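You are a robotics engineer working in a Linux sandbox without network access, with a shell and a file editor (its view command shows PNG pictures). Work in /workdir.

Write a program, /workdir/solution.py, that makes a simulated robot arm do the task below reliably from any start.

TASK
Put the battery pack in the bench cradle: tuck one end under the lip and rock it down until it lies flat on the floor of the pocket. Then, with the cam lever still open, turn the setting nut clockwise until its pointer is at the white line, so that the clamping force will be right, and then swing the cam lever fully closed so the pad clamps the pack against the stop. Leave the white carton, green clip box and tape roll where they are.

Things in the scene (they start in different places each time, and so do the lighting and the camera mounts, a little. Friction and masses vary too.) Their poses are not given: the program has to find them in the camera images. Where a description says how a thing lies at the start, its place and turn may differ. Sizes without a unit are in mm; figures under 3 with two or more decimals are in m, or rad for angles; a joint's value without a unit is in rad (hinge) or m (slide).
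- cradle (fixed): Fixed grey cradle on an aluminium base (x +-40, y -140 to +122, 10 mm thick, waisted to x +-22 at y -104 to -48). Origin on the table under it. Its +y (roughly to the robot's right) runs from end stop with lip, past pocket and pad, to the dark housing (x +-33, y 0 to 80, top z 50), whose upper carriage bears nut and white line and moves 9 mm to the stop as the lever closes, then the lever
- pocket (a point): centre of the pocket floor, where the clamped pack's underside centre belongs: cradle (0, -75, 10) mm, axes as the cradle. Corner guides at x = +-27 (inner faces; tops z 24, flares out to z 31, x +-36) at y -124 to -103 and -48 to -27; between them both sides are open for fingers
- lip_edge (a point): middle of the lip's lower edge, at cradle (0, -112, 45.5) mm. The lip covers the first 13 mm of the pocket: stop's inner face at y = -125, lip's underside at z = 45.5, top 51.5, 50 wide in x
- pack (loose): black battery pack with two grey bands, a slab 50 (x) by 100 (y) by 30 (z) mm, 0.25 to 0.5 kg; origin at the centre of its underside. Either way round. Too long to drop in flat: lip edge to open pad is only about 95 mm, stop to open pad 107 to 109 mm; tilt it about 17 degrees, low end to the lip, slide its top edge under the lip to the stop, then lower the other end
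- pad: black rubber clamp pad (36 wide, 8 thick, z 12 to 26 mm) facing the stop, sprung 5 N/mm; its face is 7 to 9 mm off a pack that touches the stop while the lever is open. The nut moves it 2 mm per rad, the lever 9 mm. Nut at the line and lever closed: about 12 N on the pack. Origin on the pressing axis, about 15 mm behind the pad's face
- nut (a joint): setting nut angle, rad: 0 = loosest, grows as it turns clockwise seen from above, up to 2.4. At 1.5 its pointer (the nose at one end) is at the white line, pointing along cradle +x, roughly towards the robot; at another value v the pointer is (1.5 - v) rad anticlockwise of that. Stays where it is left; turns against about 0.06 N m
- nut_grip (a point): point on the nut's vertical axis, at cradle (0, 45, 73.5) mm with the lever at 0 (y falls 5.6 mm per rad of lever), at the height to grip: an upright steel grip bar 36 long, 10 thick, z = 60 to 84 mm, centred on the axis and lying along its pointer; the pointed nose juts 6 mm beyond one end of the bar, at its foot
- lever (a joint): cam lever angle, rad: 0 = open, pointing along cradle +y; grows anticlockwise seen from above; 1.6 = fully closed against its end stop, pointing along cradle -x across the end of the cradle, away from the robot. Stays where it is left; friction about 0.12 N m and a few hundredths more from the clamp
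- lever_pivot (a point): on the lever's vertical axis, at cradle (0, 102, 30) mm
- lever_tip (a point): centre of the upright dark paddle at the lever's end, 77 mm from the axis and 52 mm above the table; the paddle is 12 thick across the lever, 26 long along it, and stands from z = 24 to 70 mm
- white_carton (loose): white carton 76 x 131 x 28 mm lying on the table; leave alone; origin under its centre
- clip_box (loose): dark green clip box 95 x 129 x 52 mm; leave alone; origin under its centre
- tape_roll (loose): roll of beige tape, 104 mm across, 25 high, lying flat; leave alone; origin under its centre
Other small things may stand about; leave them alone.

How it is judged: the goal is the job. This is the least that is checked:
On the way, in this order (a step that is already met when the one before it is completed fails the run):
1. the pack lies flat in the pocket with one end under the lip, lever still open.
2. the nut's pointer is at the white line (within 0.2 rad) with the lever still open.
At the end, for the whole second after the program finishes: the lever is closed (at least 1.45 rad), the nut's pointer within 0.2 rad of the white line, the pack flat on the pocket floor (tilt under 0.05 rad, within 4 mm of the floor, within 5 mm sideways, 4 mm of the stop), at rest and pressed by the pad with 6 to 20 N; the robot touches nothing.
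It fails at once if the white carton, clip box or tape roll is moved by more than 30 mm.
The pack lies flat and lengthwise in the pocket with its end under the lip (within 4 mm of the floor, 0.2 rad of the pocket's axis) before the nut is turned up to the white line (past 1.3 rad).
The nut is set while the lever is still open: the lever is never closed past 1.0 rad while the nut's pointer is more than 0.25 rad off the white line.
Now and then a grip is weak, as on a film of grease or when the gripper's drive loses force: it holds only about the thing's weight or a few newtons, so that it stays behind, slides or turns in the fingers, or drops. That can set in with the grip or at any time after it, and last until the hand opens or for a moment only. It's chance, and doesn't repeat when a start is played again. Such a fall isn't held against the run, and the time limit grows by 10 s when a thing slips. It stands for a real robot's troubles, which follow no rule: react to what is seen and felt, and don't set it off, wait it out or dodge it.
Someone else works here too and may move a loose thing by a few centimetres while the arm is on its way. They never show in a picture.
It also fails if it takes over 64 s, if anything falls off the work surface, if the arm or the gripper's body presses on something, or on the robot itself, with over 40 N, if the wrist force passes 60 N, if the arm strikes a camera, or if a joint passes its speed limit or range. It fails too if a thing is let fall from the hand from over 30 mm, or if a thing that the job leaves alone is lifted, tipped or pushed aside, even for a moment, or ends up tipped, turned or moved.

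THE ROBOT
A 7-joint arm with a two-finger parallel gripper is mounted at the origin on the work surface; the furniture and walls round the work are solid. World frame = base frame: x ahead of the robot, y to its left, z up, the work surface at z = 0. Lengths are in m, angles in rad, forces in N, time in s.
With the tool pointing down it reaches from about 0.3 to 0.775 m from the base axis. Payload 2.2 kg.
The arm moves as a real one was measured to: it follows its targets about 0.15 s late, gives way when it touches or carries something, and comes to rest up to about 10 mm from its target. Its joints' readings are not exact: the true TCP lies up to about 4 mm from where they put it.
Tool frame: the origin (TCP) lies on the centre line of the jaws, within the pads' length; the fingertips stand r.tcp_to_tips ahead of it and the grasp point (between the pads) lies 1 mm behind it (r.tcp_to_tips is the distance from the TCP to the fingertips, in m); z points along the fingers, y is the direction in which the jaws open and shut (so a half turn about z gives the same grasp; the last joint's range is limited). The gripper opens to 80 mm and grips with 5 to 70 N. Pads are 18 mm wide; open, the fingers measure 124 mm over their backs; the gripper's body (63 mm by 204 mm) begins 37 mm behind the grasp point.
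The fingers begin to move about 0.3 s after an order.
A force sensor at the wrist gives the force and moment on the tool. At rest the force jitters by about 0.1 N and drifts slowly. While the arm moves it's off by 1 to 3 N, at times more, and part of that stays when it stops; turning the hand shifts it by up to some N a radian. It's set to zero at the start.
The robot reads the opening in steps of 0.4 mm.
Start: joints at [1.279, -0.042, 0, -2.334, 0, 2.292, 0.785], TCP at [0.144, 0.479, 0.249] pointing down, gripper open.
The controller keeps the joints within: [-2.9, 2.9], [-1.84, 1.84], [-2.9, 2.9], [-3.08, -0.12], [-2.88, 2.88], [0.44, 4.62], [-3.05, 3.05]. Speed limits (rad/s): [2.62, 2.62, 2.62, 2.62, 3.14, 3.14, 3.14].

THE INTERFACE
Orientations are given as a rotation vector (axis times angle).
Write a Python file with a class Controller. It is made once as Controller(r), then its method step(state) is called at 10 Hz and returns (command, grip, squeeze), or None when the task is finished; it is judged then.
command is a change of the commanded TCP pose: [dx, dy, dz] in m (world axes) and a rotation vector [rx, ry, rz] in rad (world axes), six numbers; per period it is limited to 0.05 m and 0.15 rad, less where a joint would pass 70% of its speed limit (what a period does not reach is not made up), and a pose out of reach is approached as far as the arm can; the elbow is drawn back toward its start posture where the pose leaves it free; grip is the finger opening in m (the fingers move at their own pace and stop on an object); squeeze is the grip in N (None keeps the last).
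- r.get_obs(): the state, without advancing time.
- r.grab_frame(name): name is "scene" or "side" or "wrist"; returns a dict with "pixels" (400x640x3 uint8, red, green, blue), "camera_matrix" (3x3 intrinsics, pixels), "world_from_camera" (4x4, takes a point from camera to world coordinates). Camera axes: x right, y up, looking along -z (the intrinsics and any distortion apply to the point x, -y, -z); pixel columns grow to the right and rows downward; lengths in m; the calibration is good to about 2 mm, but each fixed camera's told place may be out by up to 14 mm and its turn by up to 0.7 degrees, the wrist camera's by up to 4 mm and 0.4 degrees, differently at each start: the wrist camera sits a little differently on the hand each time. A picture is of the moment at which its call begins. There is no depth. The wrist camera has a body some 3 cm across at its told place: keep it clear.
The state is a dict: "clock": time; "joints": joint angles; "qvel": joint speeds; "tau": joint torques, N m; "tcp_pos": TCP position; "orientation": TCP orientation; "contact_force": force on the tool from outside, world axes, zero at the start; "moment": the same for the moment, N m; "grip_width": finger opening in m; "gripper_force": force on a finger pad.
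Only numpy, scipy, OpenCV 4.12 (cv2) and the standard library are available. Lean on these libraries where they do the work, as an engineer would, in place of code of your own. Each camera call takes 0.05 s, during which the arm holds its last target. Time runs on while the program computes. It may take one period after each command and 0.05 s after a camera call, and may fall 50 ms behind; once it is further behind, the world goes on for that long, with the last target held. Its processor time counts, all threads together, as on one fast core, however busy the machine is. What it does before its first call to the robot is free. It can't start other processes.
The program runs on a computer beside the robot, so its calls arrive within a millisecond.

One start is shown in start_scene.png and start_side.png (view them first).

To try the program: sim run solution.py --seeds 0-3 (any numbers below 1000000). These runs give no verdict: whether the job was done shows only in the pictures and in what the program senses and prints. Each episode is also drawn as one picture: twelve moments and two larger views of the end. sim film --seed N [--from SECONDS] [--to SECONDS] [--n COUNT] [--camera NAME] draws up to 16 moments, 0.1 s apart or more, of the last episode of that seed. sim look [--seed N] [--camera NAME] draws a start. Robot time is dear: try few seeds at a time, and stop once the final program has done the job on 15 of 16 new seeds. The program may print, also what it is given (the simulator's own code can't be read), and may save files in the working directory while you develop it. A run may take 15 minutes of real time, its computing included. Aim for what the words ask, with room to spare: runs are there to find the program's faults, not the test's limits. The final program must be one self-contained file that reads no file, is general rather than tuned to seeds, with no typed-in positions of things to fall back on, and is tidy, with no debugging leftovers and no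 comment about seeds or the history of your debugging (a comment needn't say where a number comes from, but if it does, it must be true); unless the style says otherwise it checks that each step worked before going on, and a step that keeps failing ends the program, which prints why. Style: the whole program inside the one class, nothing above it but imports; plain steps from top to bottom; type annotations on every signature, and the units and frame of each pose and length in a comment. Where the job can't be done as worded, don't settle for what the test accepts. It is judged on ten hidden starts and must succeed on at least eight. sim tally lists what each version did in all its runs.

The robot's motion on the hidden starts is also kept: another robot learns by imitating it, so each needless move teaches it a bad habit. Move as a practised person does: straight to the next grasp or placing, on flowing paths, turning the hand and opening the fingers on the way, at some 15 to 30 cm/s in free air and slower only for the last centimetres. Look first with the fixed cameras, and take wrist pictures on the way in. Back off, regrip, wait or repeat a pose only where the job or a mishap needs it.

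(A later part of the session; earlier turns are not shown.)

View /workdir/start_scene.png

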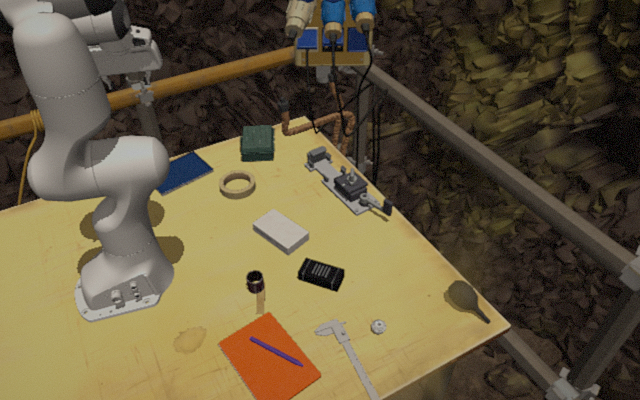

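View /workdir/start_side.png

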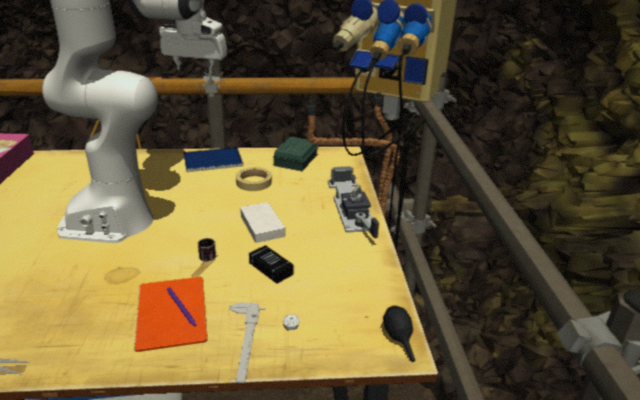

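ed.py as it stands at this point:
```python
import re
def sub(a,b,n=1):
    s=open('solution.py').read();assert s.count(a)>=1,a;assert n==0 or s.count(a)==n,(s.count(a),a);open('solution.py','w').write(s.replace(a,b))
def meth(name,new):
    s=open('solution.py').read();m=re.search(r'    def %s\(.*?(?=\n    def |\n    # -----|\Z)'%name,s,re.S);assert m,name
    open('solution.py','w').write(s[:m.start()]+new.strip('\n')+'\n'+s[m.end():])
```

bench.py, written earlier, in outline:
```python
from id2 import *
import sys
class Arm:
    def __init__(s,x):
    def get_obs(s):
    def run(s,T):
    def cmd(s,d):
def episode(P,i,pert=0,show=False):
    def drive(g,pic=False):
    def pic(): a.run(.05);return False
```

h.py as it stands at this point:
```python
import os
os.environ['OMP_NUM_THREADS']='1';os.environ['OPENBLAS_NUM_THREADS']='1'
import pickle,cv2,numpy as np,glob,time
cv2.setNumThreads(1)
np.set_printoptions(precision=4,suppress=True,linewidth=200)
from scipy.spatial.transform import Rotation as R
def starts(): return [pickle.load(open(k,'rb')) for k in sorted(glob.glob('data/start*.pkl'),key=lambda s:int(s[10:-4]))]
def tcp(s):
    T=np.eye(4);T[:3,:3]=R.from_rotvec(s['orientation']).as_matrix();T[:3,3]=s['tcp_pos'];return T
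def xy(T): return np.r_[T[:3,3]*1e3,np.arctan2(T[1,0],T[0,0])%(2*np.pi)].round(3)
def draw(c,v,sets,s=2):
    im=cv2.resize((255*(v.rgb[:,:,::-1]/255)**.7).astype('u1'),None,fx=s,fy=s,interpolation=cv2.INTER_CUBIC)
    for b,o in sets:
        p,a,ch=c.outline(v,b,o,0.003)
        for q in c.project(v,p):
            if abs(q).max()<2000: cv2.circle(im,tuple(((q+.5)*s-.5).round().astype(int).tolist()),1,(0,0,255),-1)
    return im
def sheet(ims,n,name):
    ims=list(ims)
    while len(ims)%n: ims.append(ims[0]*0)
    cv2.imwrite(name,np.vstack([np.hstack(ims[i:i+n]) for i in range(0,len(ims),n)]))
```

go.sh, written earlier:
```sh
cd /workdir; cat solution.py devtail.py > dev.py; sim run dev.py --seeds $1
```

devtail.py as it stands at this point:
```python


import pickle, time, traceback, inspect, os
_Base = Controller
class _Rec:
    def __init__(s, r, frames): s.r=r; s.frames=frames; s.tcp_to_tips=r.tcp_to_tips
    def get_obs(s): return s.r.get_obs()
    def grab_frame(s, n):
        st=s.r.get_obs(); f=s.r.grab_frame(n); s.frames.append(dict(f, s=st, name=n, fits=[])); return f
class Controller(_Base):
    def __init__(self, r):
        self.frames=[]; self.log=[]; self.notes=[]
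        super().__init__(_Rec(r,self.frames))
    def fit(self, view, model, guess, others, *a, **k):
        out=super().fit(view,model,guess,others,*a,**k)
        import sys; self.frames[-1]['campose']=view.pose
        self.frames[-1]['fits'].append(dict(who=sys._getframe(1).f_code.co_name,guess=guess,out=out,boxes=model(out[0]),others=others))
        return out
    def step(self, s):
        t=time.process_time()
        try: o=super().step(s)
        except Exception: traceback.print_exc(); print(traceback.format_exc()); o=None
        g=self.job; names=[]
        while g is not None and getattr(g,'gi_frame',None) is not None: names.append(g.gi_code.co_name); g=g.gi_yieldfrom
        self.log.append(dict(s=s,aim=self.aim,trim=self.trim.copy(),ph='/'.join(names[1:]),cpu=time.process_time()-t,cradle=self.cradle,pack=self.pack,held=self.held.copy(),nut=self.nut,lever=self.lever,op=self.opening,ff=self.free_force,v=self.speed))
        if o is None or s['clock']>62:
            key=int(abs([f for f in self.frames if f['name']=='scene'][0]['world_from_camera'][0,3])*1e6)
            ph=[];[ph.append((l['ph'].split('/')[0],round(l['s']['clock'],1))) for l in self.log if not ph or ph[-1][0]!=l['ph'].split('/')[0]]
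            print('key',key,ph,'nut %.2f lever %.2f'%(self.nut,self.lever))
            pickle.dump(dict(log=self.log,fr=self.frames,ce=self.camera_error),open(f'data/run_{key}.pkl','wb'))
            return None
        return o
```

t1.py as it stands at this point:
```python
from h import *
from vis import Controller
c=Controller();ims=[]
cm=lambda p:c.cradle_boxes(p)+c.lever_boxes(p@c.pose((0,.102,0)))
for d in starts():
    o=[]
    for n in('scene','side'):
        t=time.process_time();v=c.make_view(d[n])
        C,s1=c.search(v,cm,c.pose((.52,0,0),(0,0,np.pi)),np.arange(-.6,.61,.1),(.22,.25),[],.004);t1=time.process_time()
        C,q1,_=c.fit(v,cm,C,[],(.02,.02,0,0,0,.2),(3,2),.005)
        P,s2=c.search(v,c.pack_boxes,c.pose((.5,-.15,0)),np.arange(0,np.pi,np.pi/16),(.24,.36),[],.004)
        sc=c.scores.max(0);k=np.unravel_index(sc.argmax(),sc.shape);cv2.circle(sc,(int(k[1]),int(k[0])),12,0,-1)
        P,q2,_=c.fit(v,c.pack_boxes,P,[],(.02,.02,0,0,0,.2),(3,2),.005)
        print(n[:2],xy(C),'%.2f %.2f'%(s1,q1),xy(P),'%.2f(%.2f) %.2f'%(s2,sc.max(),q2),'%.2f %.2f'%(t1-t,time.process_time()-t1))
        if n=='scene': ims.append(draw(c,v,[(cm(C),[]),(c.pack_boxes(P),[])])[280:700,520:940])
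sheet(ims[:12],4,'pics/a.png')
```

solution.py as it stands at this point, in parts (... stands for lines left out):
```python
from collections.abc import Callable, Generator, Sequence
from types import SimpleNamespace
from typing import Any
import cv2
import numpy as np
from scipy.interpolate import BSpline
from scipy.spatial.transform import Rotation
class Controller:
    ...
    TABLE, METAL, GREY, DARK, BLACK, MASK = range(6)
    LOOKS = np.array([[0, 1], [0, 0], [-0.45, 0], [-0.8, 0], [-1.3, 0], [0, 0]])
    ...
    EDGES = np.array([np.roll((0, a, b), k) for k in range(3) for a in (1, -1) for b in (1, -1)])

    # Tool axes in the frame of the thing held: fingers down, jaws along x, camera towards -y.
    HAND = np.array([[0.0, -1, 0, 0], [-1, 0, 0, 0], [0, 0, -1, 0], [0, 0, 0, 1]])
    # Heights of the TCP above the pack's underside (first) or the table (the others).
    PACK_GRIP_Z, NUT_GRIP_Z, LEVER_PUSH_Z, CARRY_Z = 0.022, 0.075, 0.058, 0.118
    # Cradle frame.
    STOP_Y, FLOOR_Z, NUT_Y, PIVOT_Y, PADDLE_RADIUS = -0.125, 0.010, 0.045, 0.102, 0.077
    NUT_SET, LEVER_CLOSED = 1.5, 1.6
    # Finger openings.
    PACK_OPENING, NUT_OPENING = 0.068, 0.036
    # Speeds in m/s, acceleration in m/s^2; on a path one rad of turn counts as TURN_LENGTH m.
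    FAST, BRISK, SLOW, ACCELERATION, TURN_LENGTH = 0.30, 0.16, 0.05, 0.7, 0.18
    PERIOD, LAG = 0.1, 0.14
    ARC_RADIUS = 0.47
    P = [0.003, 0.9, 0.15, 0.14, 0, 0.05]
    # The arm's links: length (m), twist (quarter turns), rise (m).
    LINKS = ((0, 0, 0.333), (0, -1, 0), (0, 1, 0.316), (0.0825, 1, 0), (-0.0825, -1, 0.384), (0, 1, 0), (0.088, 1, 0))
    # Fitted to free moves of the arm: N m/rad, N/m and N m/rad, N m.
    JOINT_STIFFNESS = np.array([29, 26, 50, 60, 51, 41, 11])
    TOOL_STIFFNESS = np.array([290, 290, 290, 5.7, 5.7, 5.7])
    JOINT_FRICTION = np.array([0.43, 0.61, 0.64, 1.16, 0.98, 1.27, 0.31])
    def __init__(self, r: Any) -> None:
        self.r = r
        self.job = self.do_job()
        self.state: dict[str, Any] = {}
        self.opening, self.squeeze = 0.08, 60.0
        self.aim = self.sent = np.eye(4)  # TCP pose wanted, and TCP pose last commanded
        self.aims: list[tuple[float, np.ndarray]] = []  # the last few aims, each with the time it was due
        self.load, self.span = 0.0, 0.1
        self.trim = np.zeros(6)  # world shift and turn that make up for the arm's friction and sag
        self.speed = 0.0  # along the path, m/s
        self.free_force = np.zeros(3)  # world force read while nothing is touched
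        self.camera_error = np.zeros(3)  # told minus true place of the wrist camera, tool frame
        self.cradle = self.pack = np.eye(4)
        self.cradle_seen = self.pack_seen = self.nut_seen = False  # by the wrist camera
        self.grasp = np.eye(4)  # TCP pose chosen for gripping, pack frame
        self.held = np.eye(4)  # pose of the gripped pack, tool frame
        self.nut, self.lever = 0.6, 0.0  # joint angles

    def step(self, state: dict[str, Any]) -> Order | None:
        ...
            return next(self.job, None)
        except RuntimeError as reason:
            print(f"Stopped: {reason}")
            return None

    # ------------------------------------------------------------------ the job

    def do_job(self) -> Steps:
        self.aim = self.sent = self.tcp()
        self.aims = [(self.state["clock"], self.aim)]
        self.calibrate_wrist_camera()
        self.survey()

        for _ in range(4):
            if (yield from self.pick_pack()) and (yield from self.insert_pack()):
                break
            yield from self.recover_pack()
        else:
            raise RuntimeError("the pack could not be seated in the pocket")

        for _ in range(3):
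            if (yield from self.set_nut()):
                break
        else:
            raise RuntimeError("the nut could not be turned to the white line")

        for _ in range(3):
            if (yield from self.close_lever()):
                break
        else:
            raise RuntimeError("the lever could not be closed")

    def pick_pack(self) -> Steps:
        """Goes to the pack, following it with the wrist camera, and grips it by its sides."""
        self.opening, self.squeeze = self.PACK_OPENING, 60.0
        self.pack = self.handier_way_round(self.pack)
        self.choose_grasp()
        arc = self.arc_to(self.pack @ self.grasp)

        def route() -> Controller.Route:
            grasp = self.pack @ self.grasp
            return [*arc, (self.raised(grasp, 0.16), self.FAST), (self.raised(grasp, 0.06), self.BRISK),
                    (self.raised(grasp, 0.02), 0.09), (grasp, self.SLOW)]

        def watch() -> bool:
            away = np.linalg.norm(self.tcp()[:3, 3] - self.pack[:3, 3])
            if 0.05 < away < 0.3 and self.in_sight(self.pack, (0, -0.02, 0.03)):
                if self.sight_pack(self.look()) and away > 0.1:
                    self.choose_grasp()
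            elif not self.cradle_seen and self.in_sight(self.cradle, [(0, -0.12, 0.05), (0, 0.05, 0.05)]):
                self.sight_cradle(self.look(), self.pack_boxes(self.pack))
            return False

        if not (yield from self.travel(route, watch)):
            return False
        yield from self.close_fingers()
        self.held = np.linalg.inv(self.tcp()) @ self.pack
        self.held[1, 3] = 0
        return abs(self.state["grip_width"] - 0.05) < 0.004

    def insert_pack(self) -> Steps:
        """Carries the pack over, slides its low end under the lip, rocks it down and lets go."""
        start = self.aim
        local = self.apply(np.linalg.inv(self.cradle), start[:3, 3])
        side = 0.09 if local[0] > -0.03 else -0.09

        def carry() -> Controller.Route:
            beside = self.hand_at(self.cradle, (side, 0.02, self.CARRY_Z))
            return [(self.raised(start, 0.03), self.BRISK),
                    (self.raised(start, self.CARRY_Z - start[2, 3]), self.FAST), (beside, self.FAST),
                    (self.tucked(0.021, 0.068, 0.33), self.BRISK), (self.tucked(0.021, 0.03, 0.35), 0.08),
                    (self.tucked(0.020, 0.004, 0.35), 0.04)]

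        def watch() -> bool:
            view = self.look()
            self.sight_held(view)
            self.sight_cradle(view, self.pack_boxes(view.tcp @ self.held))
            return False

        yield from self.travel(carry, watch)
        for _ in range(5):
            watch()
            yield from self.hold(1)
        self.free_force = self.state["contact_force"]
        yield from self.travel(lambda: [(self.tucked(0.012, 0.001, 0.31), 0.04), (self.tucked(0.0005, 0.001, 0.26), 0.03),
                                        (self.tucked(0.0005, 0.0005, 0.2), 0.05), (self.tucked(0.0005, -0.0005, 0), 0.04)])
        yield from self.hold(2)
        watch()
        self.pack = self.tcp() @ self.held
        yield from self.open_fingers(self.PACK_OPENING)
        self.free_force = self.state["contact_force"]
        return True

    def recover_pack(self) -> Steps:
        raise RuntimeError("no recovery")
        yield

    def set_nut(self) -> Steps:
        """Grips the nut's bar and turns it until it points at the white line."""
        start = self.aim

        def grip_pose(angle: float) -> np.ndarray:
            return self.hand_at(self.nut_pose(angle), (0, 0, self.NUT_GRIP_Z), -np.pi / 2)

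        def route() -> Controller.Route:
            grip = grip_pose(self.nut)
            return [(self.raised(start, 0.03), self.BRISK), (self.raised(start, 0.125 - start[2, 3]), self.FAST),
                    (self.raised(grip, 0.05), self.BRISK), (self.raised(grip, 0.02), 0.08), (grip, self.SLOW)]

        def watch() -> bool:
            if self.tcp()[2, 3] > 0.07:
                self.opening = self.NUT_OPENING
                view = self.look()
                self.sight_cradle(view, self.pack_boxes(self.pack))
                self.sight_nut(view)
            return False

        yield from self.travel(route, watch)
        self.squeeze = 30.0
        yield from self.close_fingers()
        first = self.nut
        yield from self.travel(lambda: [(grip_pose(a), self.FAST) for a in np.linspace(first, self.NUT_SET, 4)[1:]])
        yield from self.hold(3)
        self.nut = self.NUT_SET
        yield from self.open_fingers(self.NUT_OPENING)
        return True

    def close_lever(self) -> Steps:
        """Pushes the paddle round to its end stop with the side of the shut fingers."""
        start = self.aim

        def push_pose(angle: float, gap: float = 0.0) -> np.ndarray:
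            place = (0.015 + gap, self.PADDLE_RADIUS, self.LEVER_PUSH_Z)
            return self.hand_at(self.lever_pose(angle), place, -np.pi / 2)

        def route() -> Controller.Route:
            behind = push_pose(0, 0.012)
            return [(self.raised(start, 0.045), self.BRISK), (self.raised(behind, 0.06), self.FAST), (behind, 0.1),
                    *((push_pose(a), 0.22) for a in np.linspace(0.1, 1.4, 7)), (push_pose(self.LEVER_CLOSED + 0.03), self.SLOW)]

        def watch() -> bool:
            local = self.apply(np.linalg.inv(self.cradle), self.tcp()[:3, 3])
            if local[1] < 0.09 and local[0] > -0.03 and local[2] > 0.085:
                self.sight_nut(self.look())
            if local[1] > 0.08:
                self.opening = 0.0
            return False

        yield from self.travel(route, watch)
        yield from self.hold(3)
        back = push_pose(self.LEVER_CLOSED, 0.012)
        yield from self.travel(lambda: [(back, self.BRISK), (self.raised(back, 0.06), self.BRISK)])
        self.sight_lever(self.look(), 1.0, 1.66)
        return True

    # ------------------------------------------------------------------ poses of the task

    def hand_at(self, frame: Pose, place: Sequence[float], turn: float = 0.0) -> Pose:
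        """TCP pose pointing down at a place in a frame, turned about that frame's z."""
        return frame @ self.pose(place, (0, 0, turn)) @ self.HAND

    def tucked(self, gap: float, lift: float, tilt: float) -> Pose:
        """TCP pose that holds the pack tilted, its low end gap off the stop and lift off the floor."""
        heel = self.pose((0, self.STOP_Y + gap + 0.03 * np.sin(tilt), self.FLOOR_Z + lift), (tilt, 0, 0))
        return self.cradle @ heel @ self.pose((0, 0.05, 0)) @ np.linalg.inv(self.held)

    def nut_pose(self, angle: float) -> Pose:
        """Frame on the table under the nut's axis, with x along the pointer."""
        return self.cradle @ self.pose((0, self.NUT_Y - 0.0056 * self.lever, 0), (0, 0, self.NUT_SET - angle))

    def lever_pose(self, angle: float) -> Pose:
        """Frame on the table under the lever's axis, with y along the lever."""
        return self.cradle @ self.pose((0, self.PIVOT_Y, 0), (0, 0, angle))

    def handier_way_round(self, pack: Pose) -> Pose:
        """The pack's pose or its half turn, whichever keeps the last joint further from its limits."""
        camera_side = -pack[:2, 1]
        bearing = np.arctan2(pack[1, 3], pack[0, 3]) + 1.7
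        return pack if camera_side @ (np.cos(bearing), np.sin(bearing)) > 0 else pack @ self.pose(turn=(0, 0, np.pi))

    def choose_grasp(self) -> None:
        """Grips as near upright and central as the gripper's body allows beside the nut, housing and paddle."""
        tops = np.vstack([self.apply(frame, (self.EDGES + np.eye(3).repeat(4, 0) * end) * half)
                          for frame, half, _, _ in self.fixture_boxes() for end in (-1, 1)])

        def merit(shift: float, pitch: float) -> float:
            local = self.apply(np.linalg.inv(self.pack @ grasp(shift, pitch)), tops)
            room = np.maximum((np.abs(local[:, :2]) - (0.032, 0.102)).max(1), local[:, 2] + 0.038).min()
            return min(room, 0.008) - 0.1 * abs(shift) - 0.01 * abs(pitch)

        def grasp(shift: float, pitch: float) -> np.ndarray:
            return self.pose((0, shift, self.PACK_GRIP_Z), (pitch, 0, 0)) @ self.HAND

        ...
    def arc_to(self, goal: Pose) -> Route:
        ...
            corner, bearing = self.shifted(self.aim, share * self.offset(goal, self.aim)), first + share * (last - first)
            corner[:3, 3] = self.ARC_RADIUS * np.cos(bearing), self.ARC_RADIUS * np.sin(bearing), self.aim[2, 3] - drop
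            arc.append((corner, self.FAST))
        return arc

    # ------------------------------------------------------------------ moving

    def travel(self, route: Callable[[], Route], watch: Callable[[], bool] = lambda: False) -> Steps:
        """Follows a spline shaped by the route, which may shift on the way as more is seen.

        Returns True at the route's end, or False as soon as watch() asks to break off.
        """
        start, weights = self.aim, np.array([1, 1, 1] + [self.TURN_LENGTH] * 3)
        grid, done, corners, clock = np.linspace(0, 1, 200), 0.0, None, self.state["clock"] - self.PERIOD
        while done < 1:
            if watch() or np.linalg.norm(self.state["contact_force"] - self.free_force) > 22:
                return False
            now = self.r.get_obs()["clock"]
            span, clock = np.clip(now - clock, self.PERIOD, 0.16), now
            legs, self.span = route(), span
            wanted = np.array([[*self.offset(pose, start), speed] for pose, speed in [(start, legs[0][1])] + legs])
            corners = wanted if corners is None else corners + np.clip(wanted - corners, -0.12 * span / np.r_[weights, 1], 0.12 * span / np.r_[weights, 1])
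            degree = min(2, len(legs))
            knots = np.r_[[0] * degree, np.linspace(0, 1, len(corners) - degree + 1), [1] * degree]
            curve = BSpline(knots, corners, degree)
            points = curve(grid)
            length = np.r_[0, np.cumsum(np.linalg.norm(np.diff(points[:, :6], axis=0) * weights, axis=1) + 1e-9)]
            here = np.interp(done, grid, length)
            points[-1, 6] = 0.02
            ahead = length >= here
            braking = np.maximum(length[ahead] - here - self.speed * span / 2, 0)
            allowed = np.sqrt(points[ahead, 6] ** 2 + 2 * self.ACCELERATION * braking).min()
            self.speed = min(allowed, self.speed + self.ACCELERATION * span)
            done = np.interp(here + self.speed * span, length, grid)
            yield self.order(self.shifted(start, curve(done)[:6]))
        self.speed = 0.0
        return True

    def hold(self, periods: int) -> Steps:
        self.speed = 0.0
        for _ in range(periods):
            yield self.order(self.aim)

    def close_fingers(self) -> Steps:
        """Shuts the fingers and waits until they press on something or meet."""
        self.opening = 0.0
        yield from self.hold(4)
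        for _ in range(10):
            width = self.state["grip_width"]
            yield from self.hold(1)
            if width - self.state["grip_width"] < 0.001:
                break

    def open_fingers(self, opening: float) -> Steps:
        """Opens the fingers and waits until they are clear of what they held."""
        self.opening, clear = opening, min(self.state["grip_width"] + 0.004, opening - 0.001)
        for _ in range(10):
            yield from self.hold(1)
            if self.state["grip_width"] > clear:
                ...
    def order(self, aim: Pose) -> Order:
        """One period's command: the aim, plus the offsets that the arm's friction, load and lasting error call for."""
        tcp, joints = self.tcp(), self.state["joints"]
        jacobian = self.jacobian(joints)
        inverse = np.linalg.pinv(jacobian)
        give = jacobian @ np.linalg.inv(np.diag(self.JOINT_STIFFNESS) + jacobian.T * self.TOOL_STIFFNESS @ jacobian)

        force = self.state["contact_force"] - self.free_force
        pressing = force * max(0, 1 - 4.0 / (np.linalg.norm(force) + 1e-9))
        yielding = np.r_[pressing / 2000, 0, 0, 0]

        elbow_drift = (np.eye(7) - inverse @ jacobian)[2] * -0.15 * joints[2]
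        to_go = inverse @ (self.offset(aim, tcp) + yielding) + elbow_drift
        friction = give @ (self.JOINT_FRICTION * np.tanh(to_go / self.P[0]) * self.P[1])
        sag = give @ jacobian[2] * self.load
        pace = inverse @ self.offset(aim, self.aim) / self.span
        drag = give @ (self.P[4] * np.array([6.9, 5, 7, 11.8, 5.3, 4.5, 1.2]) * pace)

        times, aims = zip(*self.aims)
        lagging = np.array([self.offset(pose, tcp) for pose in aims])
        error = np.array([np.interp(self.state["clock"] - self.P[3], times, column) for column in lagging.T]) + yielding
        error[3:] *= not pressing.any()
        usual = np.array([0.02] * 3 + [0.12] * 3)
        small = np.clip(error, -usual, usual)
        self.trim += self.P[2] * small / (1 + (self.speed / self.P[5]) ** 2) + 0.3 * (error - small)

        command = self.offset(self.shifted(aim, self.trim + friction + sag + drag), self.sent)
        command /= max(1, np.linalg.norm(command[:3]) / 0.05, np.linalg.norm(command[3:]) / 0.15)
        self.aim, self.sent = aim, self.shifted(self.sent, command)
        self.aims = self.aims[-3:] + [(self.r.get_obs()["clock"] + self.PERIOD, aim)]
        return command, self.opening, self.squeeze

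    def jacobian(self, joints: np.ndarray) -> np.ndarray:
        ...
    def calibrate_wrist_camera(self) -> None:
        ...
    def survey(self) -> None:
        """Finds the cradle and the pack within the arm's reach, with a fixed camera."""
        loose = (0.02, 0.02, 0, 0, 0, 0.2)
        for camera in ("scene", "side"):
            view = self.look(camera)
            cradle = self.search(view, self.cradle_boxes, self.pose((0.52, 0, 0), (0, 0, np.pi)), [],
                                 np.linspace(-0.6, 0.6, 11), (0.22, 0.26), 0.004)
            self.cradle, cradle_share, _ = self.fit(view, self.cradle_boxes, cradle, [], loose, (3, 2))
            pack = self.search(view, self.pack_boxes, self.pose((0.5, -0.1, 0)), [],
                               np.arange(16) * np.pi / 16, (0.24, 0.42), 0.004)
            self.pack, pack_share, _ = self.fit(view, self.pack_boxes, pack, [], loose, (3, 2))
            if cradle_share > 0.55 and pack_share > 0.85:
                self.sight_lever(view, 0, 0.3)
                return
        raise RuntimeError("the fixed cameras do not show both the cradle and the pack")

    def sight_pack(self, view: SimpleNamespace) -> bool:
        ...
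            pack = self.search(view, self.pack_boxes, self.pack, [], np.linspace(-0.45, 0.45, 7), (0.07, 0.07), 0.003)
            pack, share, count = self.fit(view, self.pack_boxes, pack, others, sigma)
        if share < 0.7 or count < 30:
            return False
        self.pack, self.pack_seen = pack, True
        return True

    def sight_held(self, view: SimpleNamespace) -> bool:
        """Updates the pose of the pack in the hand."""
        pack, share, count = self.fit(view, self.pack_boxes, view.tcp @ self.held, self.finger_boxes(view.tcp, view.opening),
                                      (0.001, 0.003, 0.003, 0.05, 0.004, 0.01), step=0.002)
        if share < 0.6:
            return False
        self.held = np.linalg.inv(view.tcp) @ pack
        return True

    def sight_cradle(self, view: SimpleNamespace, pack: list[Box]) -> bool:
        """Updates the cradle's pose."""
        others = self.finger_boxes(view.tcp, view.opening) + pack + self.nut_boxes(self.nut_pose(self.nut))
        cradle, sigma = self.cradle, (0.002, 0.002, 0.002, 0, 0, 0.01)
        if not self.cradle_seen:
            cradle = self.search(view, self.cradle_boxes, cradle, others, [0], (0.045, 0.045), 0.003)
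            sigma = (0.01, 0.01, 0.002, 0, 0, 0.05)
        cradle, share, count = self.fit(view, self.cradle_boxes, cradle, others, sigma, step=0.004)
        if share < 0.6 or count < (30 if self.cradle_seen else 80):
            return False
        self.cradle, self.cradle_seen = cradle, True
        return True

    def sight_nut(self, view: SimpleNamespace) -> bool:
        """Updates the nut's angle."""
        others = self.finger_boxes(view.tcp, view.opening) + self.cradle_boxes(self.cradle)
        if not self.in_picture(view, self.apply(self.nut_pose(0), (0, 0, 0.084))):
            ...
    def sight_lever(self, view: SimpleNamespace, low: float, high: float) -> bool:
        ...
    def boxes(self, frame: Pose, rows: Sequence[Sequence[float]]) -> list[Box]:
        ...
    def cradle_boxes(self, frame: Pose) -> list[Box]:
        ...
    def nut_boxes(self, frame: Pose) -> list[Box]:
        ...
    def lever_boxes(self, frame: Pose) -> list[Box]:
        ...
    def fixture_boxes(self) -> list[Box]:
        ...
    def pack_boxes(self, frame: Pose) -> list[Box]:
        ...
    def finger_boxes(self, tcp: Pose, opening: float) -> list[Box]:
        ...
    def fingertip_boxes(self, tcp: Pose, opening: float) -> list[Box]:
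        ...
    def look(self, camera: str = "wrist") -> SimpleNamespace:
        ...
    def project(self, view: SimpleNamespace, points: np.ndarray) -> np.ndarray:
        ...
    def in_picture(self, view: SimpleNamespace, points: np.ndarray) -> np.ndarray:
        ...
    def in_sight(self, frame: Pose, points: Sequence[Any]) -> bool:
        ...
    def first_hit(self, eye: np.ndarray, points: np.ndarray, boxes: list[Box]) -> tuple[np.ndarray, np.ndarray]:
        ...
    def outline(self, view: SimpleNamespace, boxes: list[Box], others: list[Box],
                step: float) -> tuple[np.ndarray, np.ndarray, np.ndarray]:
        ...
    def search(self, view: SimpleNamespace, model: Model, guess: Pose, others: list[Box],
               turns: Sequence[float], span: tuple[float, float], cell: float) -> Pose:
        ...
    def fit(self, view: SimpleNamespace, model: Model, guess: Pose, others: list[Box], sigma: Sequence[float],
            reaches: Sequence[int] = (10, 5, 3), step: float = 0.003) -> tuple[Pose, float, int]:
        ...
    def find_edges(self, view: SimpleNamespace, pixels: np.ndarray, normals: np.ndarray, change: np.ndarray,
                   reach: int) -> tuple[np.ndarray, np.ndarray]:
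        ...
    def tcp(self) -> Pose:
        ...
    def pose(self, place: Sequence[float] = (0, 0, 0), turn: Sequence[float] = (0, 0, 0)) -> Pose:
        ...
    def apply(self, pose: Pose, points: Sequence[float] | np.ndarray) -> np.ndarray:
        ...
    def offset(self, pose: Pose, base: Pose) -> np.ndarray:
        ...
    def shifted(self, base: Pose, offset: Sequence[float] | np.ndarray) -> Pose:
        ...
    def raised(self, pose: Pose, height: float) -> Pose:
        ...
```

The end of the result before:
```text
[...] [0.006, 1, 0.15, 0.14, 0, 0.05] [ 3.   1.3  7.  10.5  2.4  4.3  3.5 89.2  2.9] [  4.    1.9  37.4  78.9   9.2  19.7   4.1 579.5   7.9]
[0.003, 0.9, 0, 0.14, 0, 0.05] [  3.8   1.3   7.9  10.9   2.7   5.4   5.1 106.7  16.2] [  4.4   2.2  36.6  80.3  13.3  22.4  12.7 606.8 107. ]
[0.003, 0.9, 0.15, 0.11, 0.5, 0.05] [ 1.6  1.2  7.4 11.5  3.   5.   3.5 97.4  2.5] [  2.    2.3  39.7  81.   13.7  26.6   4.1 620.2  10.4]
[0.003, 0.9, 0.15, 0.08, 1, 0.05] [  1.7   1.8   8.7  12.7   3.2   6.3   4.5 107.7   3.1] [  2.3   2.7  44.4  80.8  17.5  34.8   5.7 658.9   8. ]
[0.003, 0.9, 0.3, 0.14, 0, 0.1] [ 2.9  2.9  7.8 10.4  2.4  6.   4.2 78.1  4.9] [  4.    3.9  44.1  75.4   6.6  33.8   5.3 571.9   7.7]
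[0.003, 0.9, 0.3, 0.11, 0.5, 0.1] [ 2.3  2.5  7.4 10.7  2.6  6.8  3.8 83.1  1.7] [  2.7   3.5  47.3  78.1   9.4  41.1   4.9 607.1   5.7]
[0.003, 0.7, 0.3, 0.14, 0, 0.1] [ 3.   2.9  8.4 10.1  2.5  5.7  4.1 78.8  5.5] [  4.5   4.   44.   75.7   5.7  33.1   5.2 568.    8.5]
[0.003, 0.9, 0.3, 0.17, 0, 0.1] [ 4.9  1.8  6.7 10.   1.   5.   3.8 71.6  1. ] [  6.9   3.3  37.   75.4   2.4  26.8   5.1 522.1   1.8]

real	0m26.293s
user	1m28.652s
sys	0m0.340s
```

```bash
cd /workdir; cat > e3.py <<'E'
from ed import *
meth('travel','''
    def travel(self, route: Callable[[], Route], watch: Callable[[], bool] = lambda: False) -> Steps:
        """Follows a spline shaped by the route, which may shift on the way as more is seen.

        Returns True at the route's end, or False as soon as watch() asks to break off or the hand is blocked.
        """
        start, weights = self.aim, np.repeat((1, self.TURN_LENGTH), 3)
        grid, done, corners, clock = np.linspace(0, 1, 200), 0.0, None, self.state["clock"]
        while done < 1:
            if watch() or np.linalg.norm(self.state["contact_force"] - self.free_force) > 22:
                return False
            now = self.r.get_obs()["clock"]
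            self.span, clock = np.clip(now - clock, self.PERIOD, 0.16), now

            poses, speeds = zip(*route())
            wanted = np.array([self.offset(pose, start) for pose in (start, *poses)])
            slew = 0.12 * self.span / weights
            corners = wanted if corners is None else corners + np.clip(wanted - corners, -slew, slew)
            degree = min(2, len(poses))
            knots = np.r_[[0] * degree, np.linspace(0, 1, len(corners) - degree + 1), [1] * degree]
            curve = BSpline(knots, np.c_[corners, (speeds[0], *speeds)], degree)

            points = curve(grid)
            moves = np.diff(points[:, :6], axis=0)
            lengths = np.linalg.norm(moves * weights, axis=1) + 1e-9
            turning = np.linalg.norm(moves[:, 3:], axis=1) / lengths + 1e-9
            limits = np.r_[np.minimum(points[:-1, 6], 0.125 / self.span / turning), 0.02]
            along = np.r_[0, np.cumsum(lengths)]
            here = np.interp(done, grid, along)
            room = np.maximum(along - here - self.speed * self.span / 2, 0)
            allowed = np.sqrt(limits ** 2 + 2 * self.ACCELERATION * room)[along >= here].min()
            self.speed = min(allowed, self.speed + self.ACCELERATION * self.span)
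            done = np.interp(here + self.speed * self.span, along, grid)
            yield self.order(self.shifted(start, curve(done)[:6]))
        self.speed = 0.0
        return True
''')
E
python3 e3.py;  python3 bench.py "[[.003,0,.3,.14,0,.1],[.003,.9,.15,.14,0,.05],[.003,1,.15,.14,0,.05],[.006,1,.15,.14,0,.05],[.003,.9,0,.14,0,.05],[.003,.9,.15,.11,.5,.05],[.003,.9,.15,.08,1,.05],[.003,.9,.15,.14,.5,.05],[.003,.9,.15,.11,1,.05],[.003,.9,.15,.14,1,.05],[.003,.9,.15,.17,0,.05],[.003,.9,.25,.14,.5,.08]]"; python3 -c "
from bench import *
episode([.003,.9,.15,.14,.5,.05],6,0,True)"
```

```text
[0.003, 0, 0.3, 0.14, 0, 0.1] [ 3.7  4.   3.3  0.6  2.3  2.6  3.9 12.1  9.6] [ 6.4  4.7  5.   1.2  3.6  3.9  4.9 26.6 16.4]
[0.003, 0.9, 0.15, 0.14, 0, 0.05] [3.5 1.2 1.8 0.3 2.  2.5 3.5 6.  3.1] [4.4 1.8 2.4 0.9 2.3 2.7 4.1 8.3 4.3]
[0.003, 1, 0.15, 0.14, 0, 0.05] [3.  1.2 1.6 0.2 2.2 2.4 3.5 6.  2.9] [4.1 2.2 2.1 0.7 2.5 2.7 4.1 7.6 4.3]
[0.006, 1, 0.15, 0.14, 0, 0.05] [3.  1.3 2.  0.4 2.1 2.1 3.6 6.7 2.2] [4.  1.9 2.5 1.  2.5 2.4 4.1 8.6 3.2]
[0.003, 0.9, 0, 0.14, 0, 0.05] [3.8 1.3 2.7 0.7 1.7 3.1 3.  7.1 2.4] [4.4 2.2 3.9 1.3 2.3 3.6 4.9 9.4 4.2]
[0.003, 0.9, 0.15, 0.11, 0.5, 0.05] [1.6 1.2 1.7 0.4 2.  1.9 3.6 5.6 1.5] [2.  2.3 2.6 1.  2.6 2.2 4.4 7.7 3.7]
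[0.003, 0.9, 0.15, 0.08, 1, 0.05] [1.7 1.8 1.9 0.5 1.9 2.2 4.5 6.5 2.5] [ 2.3  2.7  2.4  1.   2.6  2.9  6.7 10.4  4.5]
[0.003, 0.9, 0.15, 0.14, 0.5, 0.05] [2.2 1.3 1.7 0.5 1.2 1.5 3.4 5.2 2.6] [2.6 2.5 2.4 1.2 1.7 1.9 4.  6.3 3.5]
[0.003, 0.9, 0.15, 0.11, 1, 0.05] [1.6 2.  2.1 0.6 1.2 1.8 3.9 5.6 3.3] [2.1 3.2 2.8 1.1 1.9 2.5 6.  8.1 6.6]
[0.003, 0.9, 0.15, 0.14, 1, 0.05] [1.9 2.3 2.2 0.6 0.5 1.6 3.8 5.1 5.5] [2.5 3.9 2.8 1.2 1.2 2.  5.6 7.3 9.2]
[0.003, 0.9, 0.15, 0.17, 0, 0.05] [4.3 0.9 1.8 0.4 1.  2.1 3.6 5.7 0.6] [5.2 1.5 2.3 1.  1.5 2.4 4.  6.9 1.7]
[0.003, 0.9, 0.25, 0.14, 0.5, 0.08] [3.  1.3 1.6 0.6 0.7 1.8 3.4 5.7 4.4] [4.1 2.6 2.  1.2 1.2 2.1 4.  7.4 5.9]
[[ -0.6  38.4 157.8  17.   -5.9  41.2]
 [ -2.4   6.5 136.8  16.1 -15.    8.5]
 [ -2.1  -0.9 102.6   8.8 -10.7  -1.4]
 [ -1.6   3.7  68.3  -0.5   4.    3.7]
 [ -1.2   4.2  43.7  -5.4   8.9   5.7]
 [ -1.1   2.3  26.8  -5.4   7.4   4.5]
 [ -1.    1.3  14.3  -3.9   5.4   3.1]
 [ -0.8   1.    4.6  -2.4   4.    1.9]
 [ -0.9   0.7  -0.8  -1.4   3.9   0.7]
 [ -1.    0.3  -1.5  -0.1   3.2  -1. ]
 [ -0.7   0.1  -0.9  -0.2   2.   -1.6]
 [ -0.1   0.   -0.1  -0.3  -0.   -1.6]
 [  0.3  -0.    0.5  -0.4  -1.3  -1.6]
 [  0.4   0.2   0.4   0.1  -1.4  -1.5]]
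[[47.6  59.35 81.98  0.14 -0.01]
 [27.03 34.84 73.24  0.22  0.  ]
 [ 9.93 21.35 61.86  0.28  0.  ]
 [ 1.67 16.92 44.39  0.32  0.  ]
 [ 1.94 18.96 26.97  0.34  0.  ]
 [ 1.4  19.88 17.41  0.34  0.  ]
 [ 0.59 20.81 11.17  0.34  0.  ]
 [ 0.53 20.59  4.86  0.35  0.  ]
 [ 0.98 20.26  2.6   0.35  0.  ]
 [ 1.03 19.85  2.26  0.35  0.  ]
 [ 0.77 19.6   2.8   0.34  0.  ]
 [ 1.14 15.49  2.67  0.33  0.  ]
 [ 1.43 12.01  1.7   0.32  0.  ]
 [ 1.32 10.49  0.81  0.31  0.  ]
 [ 1.09  9.08  0.25  0.3   0.  ]
 [ 0.91  6.86 -0.02  0.28 -0.  ]
 [ 0.62  3.97  0.27  0.27 -0.  ]
 [ 0.16  1.27  0.83  0.26 -0.  ]
 [-0.34 -0.3   1.06  0.24  0.  ]
 [-0.83 -0.51  1.2   0.22  0.  ]
 [-1.   -0.04  1.17  0.2   0.  ]
 [-0.96  0.48  1.13  0.17  0.  ]
 [-0.91  0.74  1.23  0.15  0.  ]
 [-0.84  0.79  1.49  0.13  0.  ]
 [-0.79  0.75  1.51  0.1   0.  ]
 [-0.7   0.74  1.08  0.08  0.  ]
 [-0.6   0.77  0.45  0.06  0.  ]
 [-0.59  0.83  0.    0.04  0.  ]
 [-0.69  0.97 -0.15  0.01  0.  ]
 [-1.01  3.01 -0.19  0.   -0.  ]
 [-1.24  4.47 -0.08  0.   -0.  ]
 [-1.16  3.64 -0.07  0.   -0.  ]]
```

```bash
cd /workdir; cat > t7.py <<'E'
from h import *
from solution import Controller
import sys
class Fake:
    def get_obs(s): return s.f['s']
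    def grab_frame(s,n): return s.f
def scores(c,view):
    angles=np.arange(0,2.41,.03)
    x=np.linspace(-.014,.014,12)
    local=np.array([[[(u,s*y,z) for u in x] for s in(1,-1)] for y,z in((.0015,.084),(.0075,.084))])  # 2,2,12,3
    P=np.array([c.apply(c.nut_pose(a),local) for a in angles])
    px=c.project(view,P).astype('f');L=cv2.remap(view.looks,px.reshape(len(angles),-1,2),None,cv2.INTER_LINEAR).reshape(P.shape[:-1]+(2,))
    d=L[:,0]-L[:,1]
    step=np.clip(d[...,0],-.3,.3)
    s=np.abs(step.mean(2)).sum(1) if 0 else (np.maximum(step,-.5*step)).mean(2).sum(1)+np.clip(-d[...,1],-.3,.3).mean(2).sum(1)*0
    s-=np.abs(np.diff(L[:,0,:,:,0],axis=2)).mean((1,2))*4+np.abs(L[:,0,0,:,0]-L[:,0,1,:,0]).mean(1)
    return angles,s
if __name__=='__main__':
  ims=[]
  for key in sys.argv[1:]:
    d=pickle.load(open(f'data/run_{key}.pkl','rb'));fk=Fake();c=Controller(fk);c.camera_error=d['ce'];ts=np.array([l['s']['clock'] for l in d['log']]);print(key)
    for f in d['fr']:
        if f['name']!='wrist' or f['s']['clock']<1: continue
        fk.f=f;l=d['log'][np.searchsorted(ts,f['s']['clock']+1e-3)-1];c.cradle=l['cradle'];c.lever=d['log'][1]['lever'];v=c.look()
        ring=c.apply(c.nut_pose(0),[(.016*np.cos(a),.016*np.sin(a),.084) for a in np.arange(0,6.2,.52)])
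        oc=c.finger_boxes(v.tcp,v.opening)+(c.pack_boxes(v.tcp@l['held']) if 'insert' in l['ph'] or 'carry' in l['ph'] else [])
        vis=(c.in_picture(v,ring)&(c.first_hit(v.pose[:3,3],ring,oc)[0]<0)).mean()
        if vis<.8: continue
        a,s=scores(c,v);k=s.argmax();print('%.2f %s vis %.2f nut %.2f  s %.2f second %.2f'%(f['s']['clock'],l['ph'][:8],vis,a[k],s[k],s[abs(a-a[k])>.35].max()))
        g=np.stack(np.meshgrid(np.linspace(-.035,.035,140),np.linspace(.035,-.035,140),[.084]),-1)[:,:,0]
        im=cv2.remap(v.rgb,c.project(v,c.apply(c.nut_pose(1.5),g)).astype('f'),None,1)[:,:,::-1];im=(255*(im/255)**.6).astype('u1').copy()
        e=np.array([np.cos(1.5-a[k]),-np.sin(1.5-a[k])])*30;cv2.line(im,tuple((70+e).astype(int)),tuple((70-e).astype(int)),(0,0,255));cv2.putText(im,'%.1f %.2f'%(f['s']['clock'],s[k]),(2,12),0,.4,(0,255,0));ims.append(im)
  sheet(ims,13,'pics/a.png')
E
python3 t7.py 16741
```

View /workdir/pics/a.png

```text
16741
3.10 pick_pac vis 1.00 nut 0.66  s 0.42 second 0.09
3.25 pick_pac vis 1.00 nut 0.66  s 0.44 second 0.11
3.40 pick_pac vis 1.00 nut 0.69  s 0.38 second 0.09
6.40 insert_p vis 1.00 nut 0.66  s 0.44 second 0.01
6.55 insert_p vis 1.00 nut 0.66  s 0.36 second 0.04
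10.85 set_nut/ vis 1.00 nut 0.63  s 0.30 second -0.02
11.00 set_nut/ vis 0.83 nut 0.72  s 0.36 second 0.10
11.30 set_nut/ vis 0.92 nut 0.54  s 0.08 second -0.13
11.45 set_nut/ vis 1.00 nut 0.66  s 0.09 second 0.05
11.60 set_nut/ vis 0.83 nut 0.69  s 0.18 second -0.03
14.85 close_le vis 0.92 nut 1.47  s 0.44 second 0.11
```

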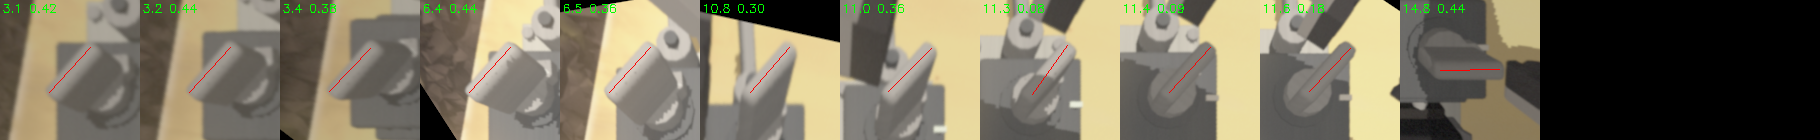

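```bash
cd /workdir; cat > e4.py <<'E'
from ed import *
s=open('solution.py').read()
a=s.index('    def do_job');b=s.index('    # ------------------------------------------------------------------ poses of the task')
s=s[:a]+'''    def do_job(self) -> Steps:
        self.aim = self.sent = self.tcp()
        self.aims = [(self.state["clock"], self.aim)]
        self.calibrate_wrist_camera()
        self.survey()

        for _ in range(5):
            if ((yield from self.pick_pack()) and (yield from self.carry_pack())
                    and (yield from self.tuck_pack()) and (yield from self.leave_pack())):
                break
            yield from self.recover_pack()
        else:
            raise RuntimeError("the pack could not be seated in the pocket")

        for _ in range(4):
            yield from self.turn_nut()
            if (yield from self.leave_nut()):
                break
            yield from self.travel(lambda: self.route_down_to(self.nut_grip(self.nut), 0.04))
        else:
            raise RuntimeError("the nut could not be turned to the white line")

        for _ in range(3):
            if (yield from self.close_lever()):
                return
            yield from self.travel(lambda: self.route_down_to(self.lever_push(self.lever, 0.014), 0.06))
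        raise RuntimeError("the lever could not be closed")

    def pick_pack(self) -> Steps:
        """Goes to the pack, following it with the wrist camera, and grips it by its sides."""
        self.opening, self.squeeze = self.PACK_OPENING, 60.0
        self.choose_grasp()
        arc = self.arc_to(self.pack @ self.grasp)
        hover = np.clip(self.aim[2, 3] - self.pack[2, 3] - 0.04, 0.08, 0.16)
        misses = 0

        def watch() -> bool:
            nonlocal misses
            away = np.linalg.norm(self.tcp()[:3, 3] - self.pack[:3, 3])
            if 0.055 < away < 0.3 and self.in_sight(self.pack, (0, -0.02, 0.03)):
                view, before = self.look(), self.pack
                misses = 0 if self.sight_pack(view) else misses + 1
                moved = np.linalg.norm(self.pack[:3, 3] - before[:3, 3]) > 0.006
                if moved:
                    self.choose_grasp()
                self.sight_nut(view, [])
                return (misses > 2 and away < 0.14) or (moved and away < 0.09)
            if not self.cradle_seen and self.in_sight(self.cradle, [(0, -0.12, 0.05), (0, 0.05, 0.05)]):
                self.sight_cradle(self.look(), self.pack_boxes(self.pack))
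            return False

        if not (yield from self.travel(lambda: arc + self.route_down_to(self.pack @ self.grasp, hover), watch)):
            return False
        yield from self.close_fingers()
        self.held = np.linalg.inv(self.tcp()) @ self.pack
        self.held[1, 3] = 0
        return self.holds_pack()

    def carry_pack(self) -> Steps:
        """Brings the pack past the nut and down into the pocket, tilted, with its low end just short of the lip."""
        start, self.load = self.aim, self.PACK_WEIGHT
        x, y, _ = self.apply(np.linalg.inv(self.cradle), start[:3, 3])
        misses = 0

        def route() -> Controller.Route:
            lift = [(self.raised(start, 0.03), self.BRISK), (self.raised(start, self.CARRY_Z - start[2, 3]), self.FAST)]
            if y > 0.05:
                lift.append((self.hand_at(self.cradle, (0.09 if x > -0.03 else -0.09, 0.02, self.CARRY_Z)), self.FAST))
            return lift + [(self.tucked(0.021, 0.068, 0.33), self.BRISK), (self.tucked(0.021, 0.03, 0.35), 0.08),
                           (self.tucked(0.021, 0.003, 0.35), 0.035)]

        def watch() -> bool:
            nonlocal misses
            view = self.look()
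            misses = 0 if self.sight_held(view) else misses + 1
            pack = self.pack_boxes(view.tcp @ self.held)
            self.sight_cradle(view, pack)
            self.sight_nut(view, pack)
            return misses > 2 or not self.holds_pack()

        return (yield from self.travel(route, watch)) and self.cradle_seen

    def tuck_pack(self) -> Steps:
        """Slides the low end under the lip to the stop, and rocks the other end down."""
        for _ in range(3):
            yield from self.wait_for(lambda: abs(self.toe()[0]) < 0.001, 8)
            yield from self.travel(lambda: [(self.tucked(0.012, 0.001, 0.32), 0.04), (self.tucked(0.0005, 0.001, 0.27), 0.025)])
            if (yield from self.wait_for(lambda: self.toe()[1] < self.STOP_Y + 0.0025, 6)):
                break
            yield from self.travel(lambda: [(self.tucked(0.021, 0.003, 0.35), self.SLOW)])
            view = self.look()
            if not (self.holds_pack() and self.sight_held(view)):
                return False
            self.sight_cradle(view, self.pack_boxes(view.tcp @ self.held))
        else:
            return False
        yield from self.travel(lambda: [(self.tucked(0, 0.0005, tilt), 0.07) for tilt in (0.18, 0.09)]
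                               + [(self.tucked(0, -0.001, 0), 0.04)])
        return (yield from self.wait_for(lambda: abs((self.tcp() @ self.held)[2, 1]) < 0.025, 6))

    def leave_pack(self) -> Steps:
        """Lets go and moves on to the nut, checking on the way that the pack lies flat under the lip."""
        yield from self.release_pack()
        start, verdicts = self.aim, []

        def route() -> Controller.Route:
            return [(self.raised(start, 0.03), self.BRISK), (self.raised(start, 0.12 - start[2, 3]), self.FAST),
                    *self.route_down_to(self.nut_grip(self.nut), 0.05)]

        def watch() -> bool:
            if self.tcp()[2, 3] > 0.07:
                view = self.look()
                if True not in verdicts:
                    verdicts.append(self.sight_seated(view))
                else:
                    self.opening = self.NUT_OPENING
                    self.sight_cradle(view, self.pack_boxes(self.pack))
                self.sight_nut(view, [])
            return verdicts.count(False) > 3

        return (yield from self.travel(route, watch)) and True in verdicts

    def release_pack(self) -> Steps:
        self.pack = self.tcp() @ self.held
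        self.opening = self.PACK_OPENING
        yield from self.hold(2)
        self.load = 0.0
        yield from self.wait_for(lambda: self.state["grip_width"] > 0.054, 8)

    def recover_pack(self) -> Steps:
        raise RuntimeError("no recovery")
        yield

    def turn_nut(self) -> Steps:
        """Grips the nut's bar and turns it until it points at the white line."""
        self.squeeze = 30.0
        yield from self.close_fingers()
        self.anchored = True
        yield from self.travel(lambda: [(self.nut_grip(self.NUT_SET), self.FAST)])
        yield from self.wait_for(lambda: abs(self.offset(self.aim, self.tcp())[5]) < 0.05, 6)
        self.opening = self.NUT_OPENING
        yield from self.hold(2)
        yield from self.wait_for(lambda: self.state["grip_width"] > 0.015, 8)
        self.anchored = False

    def leave_nut(self) -> Steps:
        """Moves on to behind the lever's paddle, checking on the way that the nut is set."""
        start, self.nut_votes = self.aim, np.zeros_like(self.nut_votes)

        def route() -> Controller.Route:
            behind = self.lever_push(self.lever, 0.016)
            return [(self.raised(start, 0.015), self.BRISK), (self.raised(start, 0.055), self.BRISK),
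                    (self.raised(behind, 0.065), self.FAST), (behind, self.BRISK)]

        def watch() -> bool:
            _, y, z = self.apply(np.linalg.inv(self.cradle), self.tcp()[:3, 3])
            if y < 0.08 and z > 0.09:
                self.sight_nut(self.look(), [])
            elif y >= 0.08:
                self.opening = 0.0
                return not self.nut_votes.any() or abs(self.nut - self.NUT_SET) > 0.13
            return False

        done = yield from self.travel(route, watch)
        self.opening = 0.0 if done else self.NUT_OPENING
        return done

    def close_lever(self) -> Steps:
        """Pushes the paddle round to its end stop with the side of the shut fingers, and lifts clear."""
        angles = np.linspace(self.lever, self.LEVER_CLOSED, 7)[:-1]
        yield from self.travel(lambda: [(self.lever_push(angle), self.FAST) for angle in angles]
                               + [(self.lever_push(self.LEVER_CLOSED, -0.005), self.SLOW)])
        yield from self.hold(2)
        x, y, _ = self.apply(np.linalg.inv(self.lever_pose(0)), self.tcp()[:3, 3])
        self.lever = min(np.arctan2(-x, y) + np.arctan2(self.PUSH_OFFSET, self.PADDLE_RADIUS), self.LEVER_CLOSED)
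        back = self.lever_push(self.lever, 0.01)
        yield from self.travel(lambda: [(back, self.BRISK), (self.raised(back, 0.05), self.BRISK)])
        self.sight_lever(self.look(), self.lever - 0.5, self.lever + 0.1)
        return self.lever > self.LEVER_CLOSED - 0.08

'''+s[b:]
open('solution.py','w').write(s)
sub('''    def nut_pose(''','''    def toe(self) -> np.ndarray:
        """Middle of the top edge at the held pack's low end, cradle frame."""
        return self.apply(np.linalg.inv(self.cradle) @ self.tcp() @ self.held, (0, -0.05, 0.03))

    def holds_pack(self) -> bool:
        return abs(self.state["grip_width"] - 0.05) < 0.004

    def route_down_to(self, goal: Pose, hover: float) -> Route:
        """Corners that come down on the goal from hover m above it."""
        return [(self.raised(goal, hover), self.FAST if hover > 0.1 else self.BRISK),
                (self.raised(goal, 0.4 * hover), 0.13), (self.raised(goal, 0.012), 0.08), (goal, self.SLOW)]

    def nut_grip(self, angle: float) -> Pose:
        return self.hand_at(self.nut_pose(angle), (0, 0, self.NUT_GRIP_Z), -np.pi / 2)

    def lever_push(self, angle: float, gap: float = 0.0) -> Pose:
        """TCP pose with the side of the fingers gap m behind the paddle."""
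        return self.hand_at(self.lever_pose(angle), (self.PUSH_OFFSET + gap, self.PADDLE_RADIUS, self.LEVER_PUSH_Z), -np.pi / 2)

    def nut_pose(''')
meth('open_fingers','''
    def wait_for(self, condition: Callable[[], bool], periods: int) -> Steps:
        """Holds the aim until the condition is met (True), for so many periods at most (False)."""
        for _ in range(periods):
            if condition():
                return True
            yield from self.hold(1)
        return condition()
''')
meth('close_fingers','''
    def close_fingers(self) -> Steps:
        """Shuts the fingers and waits until they squeeze something or stop."""
        self.opening = 0.0
        yield from self.hold(4)
        for _ in range(10):
            width = self.state["grip_width"]
            yield from self.hold(1)
            if width - self.state["grip_width"] < 0.001 or self.state["gripper_force"] > 0.8 * self.squeeze:
                break
''')
meth('sight_held','''
    def sight_held(self, view: SimpleNamespace) -> bool:
        """Updates the pose of the pack in the hand."""
        others = self.finger_boxes(view.tcp, view.opening) + self.cradle_boxes(self.cradle)[3:5]
        pack, share, count = self.fit(view, self.pack_boxes, view.tcp @ self.held, others,
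                                      (0.0005, 0.003, 0.003, 0.05, 0.0005, 0.005), step=0.002)
        if share > 0.7 and count > 60:
            self.held = np.linalg.inv(view.tcp) @ pack
        return share > 0.6

    def sight_seated(self, view: SimpleNamespace) -> bool:
        """Whether the pack is seen lying flat on the pocket's floor with its end under the lip."""
        others = self.finger_boxes(view.tcp, view.opening) + self.cradle_boxes(self.cradle)
        pocket = self.cradle @ self.pose((0, self.STOP_Y + 0.051, self.FLOOR_Z))
        pack, share, count = self.fit(view, self.pack_boxes, pocket, others, (0.002, 0.003, 0.003, 0.05, 0.03, 0.02), step=0.002)
        error = np.linalg.inv(pocket) @ pack
        if share < 0.6 or count < 30 or np.abs(error[:3, 3]).max() > 0.006 or np.abs(error[2, :2]).max() > 0.06:
            return False
        self.pack = pack
        return True
''')
meth('sight_nut','''
    def sight_nut(self, view: SimpleNamespace, pack: list[Box]) -> None:
        """Updates the nut's angle: each picture votes for the angles at which the bar's top stands out as an even strip."""
        rim = self.apply(self.nut_pose(0), [(0.016 * np.cos(a), 0.016 * np.sin(a), 0.084) for a in np.arange(12) * np.pi / 6])
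        hidden = self.first_hit(view.pose[:3, 3], rim, self.finger_boxes(view.tcp, view.opening) + pack)[0] >= 0
        if not self.cradle_seen or np.mean(self.in_picture(view, rim) & ~hidden) < 0.8:
            return
        # Four lines along the bar, nut frame: two on its top and one just off each edge.
        lines = [(x, y, 0.084) for y in (0.0015, -0.0015, 0.0075, -0.0075) for x in np.linspace(-0.014, 0.014, 12)]
        pixels = self.project(view, np.array([self.apply(self.nut_pose(angle), lines) for angle in self.NUT_ANGLES]))
        shade = cv2.remap(view.looks, pixels.astype(np.float32), None, cv2.INTER_LINEAR)[..., 0].reshape(-1, 4, 12)
        steps = np.clip(shade[:, :2] - shade[:, 2:], -0.3, 0.3)
        uneven = 4 * np.abs(np.diff(shade[:, :2])).mean((1, 2)) + np.abs(shade[:, 0] - shade[:, 1]).mean(1)
        self.nut_votes += np.maximum(steps, -0.5 * steps).mean(2).sum(1) - uneven
        self.nut = self.NUT_ANGLES[self.nut_votes.argmax()]
''')
sub("    NUT_SET, LEVER_CLOSED = 1.5, 1.6\n","    NUT_SET, LEVER_CLOSED, NUT_ANGLES = 1.5, 1.6, np.linspace(0, 2.4, 81)\n    PUSH_OFFSET = 0.015  # TCP to the paddle's middle plane while the fingers push it\n    PACK_WEIGHT = 3.7\n")
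sub("self.cradle_seen = self.pack_seen = self.nut_seen = False","self.cradle_seen = self.pack_seen = False")
sub("        self.nut, self.lever = 0.6, 0.0  # joint angles\n","        self.nut, self.lever = 0.6, 0.0  # joint angles\n        self.nut_votes = np.zeros_like(self.NUT_ANGLES)\n")
sub("        self.free_force = np.zeros(3)  # world force read while nothing is touched\n","        self.anchored = False  # the fingers hold something that cannot shift\n")
sub('np.linalg.norm(self.state["contact_force"] - self.free_force) > 22','np.linalg.norm(self.state["contact_force"]) > 25')
sub('self.state["contact_force"] - self.free_force','self.state["contact_force"] + (0, 0, self.load)')
sub('''for column in lagging.T]) + yielding
''','''for column in lagging.T])
        error[:3] = error[:3] * (not self.anchored) + yielding[:3]
''')
sub("P = [0.003, 0.9, 0.15, 0.14, 0, 0.05]","P = [0.003, 1.0, 0.18, 0.14, 0.5, 0.06]")
sub("            if cradle_share > 0.55 and pack_share > 0.85:\n","            if cradle_share > 0.55 and pack_share > 0.85:\n                self.pack = self.handier_way_round(self.pack)\n")
E
python3 e4.py; sed -i 's/,ff=self.free_force//' devtail.py; sed -i "s/if 'insert' in l\['ph'\]/if l['ph'][:4] in('carr','tuck')/" an.py; bash go.sh 0-3
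```

```text
seed 0: ran (20.3 s)
  peaks (forces smoothed over 0.04 s; joint_speed as a share of its limit): {'wrist_N': 10.6, 'joint_speed': 0.41}
  printed:
    key 2890 [('pick_pack', 0.0), ('carry_pack', 4.8), ('tuck_pack', 8.3), ('leave_pack', 10.4), ('turn_nut', 12.3), ('leave_nut', 14.8), ('close_lever', 16.4), ('', 18.9)] nut 1.38 lever 1.60
seed 1: ran (19.95 s)
  peaks (forces smoothed over 0.04 s; joint_speed as a share of its limit): {'wrist_N': 23.33, 'joint_speed': 0.54}
  printed:
    key 16741 [('pick_pack', 0.0), ('carry_pack', 5.3), ('tuck_pack', 8.1), ('leave_pack', 10.2), ('turn_nut', 12.4), ('leave_nut', 14.6), ('close_lever', 16.1), ('', 18.6)] nut 1.41 lever 1.55
seed 2: ran (19.4 s, 0.05 s of it while the program computed)
  peaks (forces smoothed over 0.04 s; joint_speed as a share of its limit): {'wrist_N': 6.96, 'joint_speed': 0.51}; upsets: ['pack was moved 19 mm at 3.0 s']
  printed:
    key 10118 [('pick_pack', 0.0), ('carry_pack', 4.9), ('tuck_pack', 7.8), ('leave_pack', 9.6), ('turn_nut', 11.7), ('leave_nut', 14.1), ('close_lever', 15.6), ('', 18.1)] nut 1.41 lever 1.61
seed 3: ran (20.75 s)
  peaks (forces smoothed over 0.04 s; joint_speed as a share of its limit): {'wrist_N': 9.82, 'joint_speed': 0.37}; upsets: ['pack was moved 25 mm at 2.6 s']
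  printed:
    key 2037 [('pick_pack', 0.0), ('carry_pack', 5.1), ('tuck_pack', 9.2), ('leave_pack', 11.1), ('turn_nut', 13.0), ('leave_nut', 15.5), ('close_lever', 17.0), ('', 19.4)] nut 1.38 lever 1.56
seed 0 drawn, picture: /workdir/pics/film_33_0.png
seed 1 drawn, picture: /workdir/pics/film_33_1.png
seed 2 drawn, picture: /workdir/pics/film_33_2.png
seed 3 drawn, picture: /workdir/pics/film_33_3.png
4 run
```

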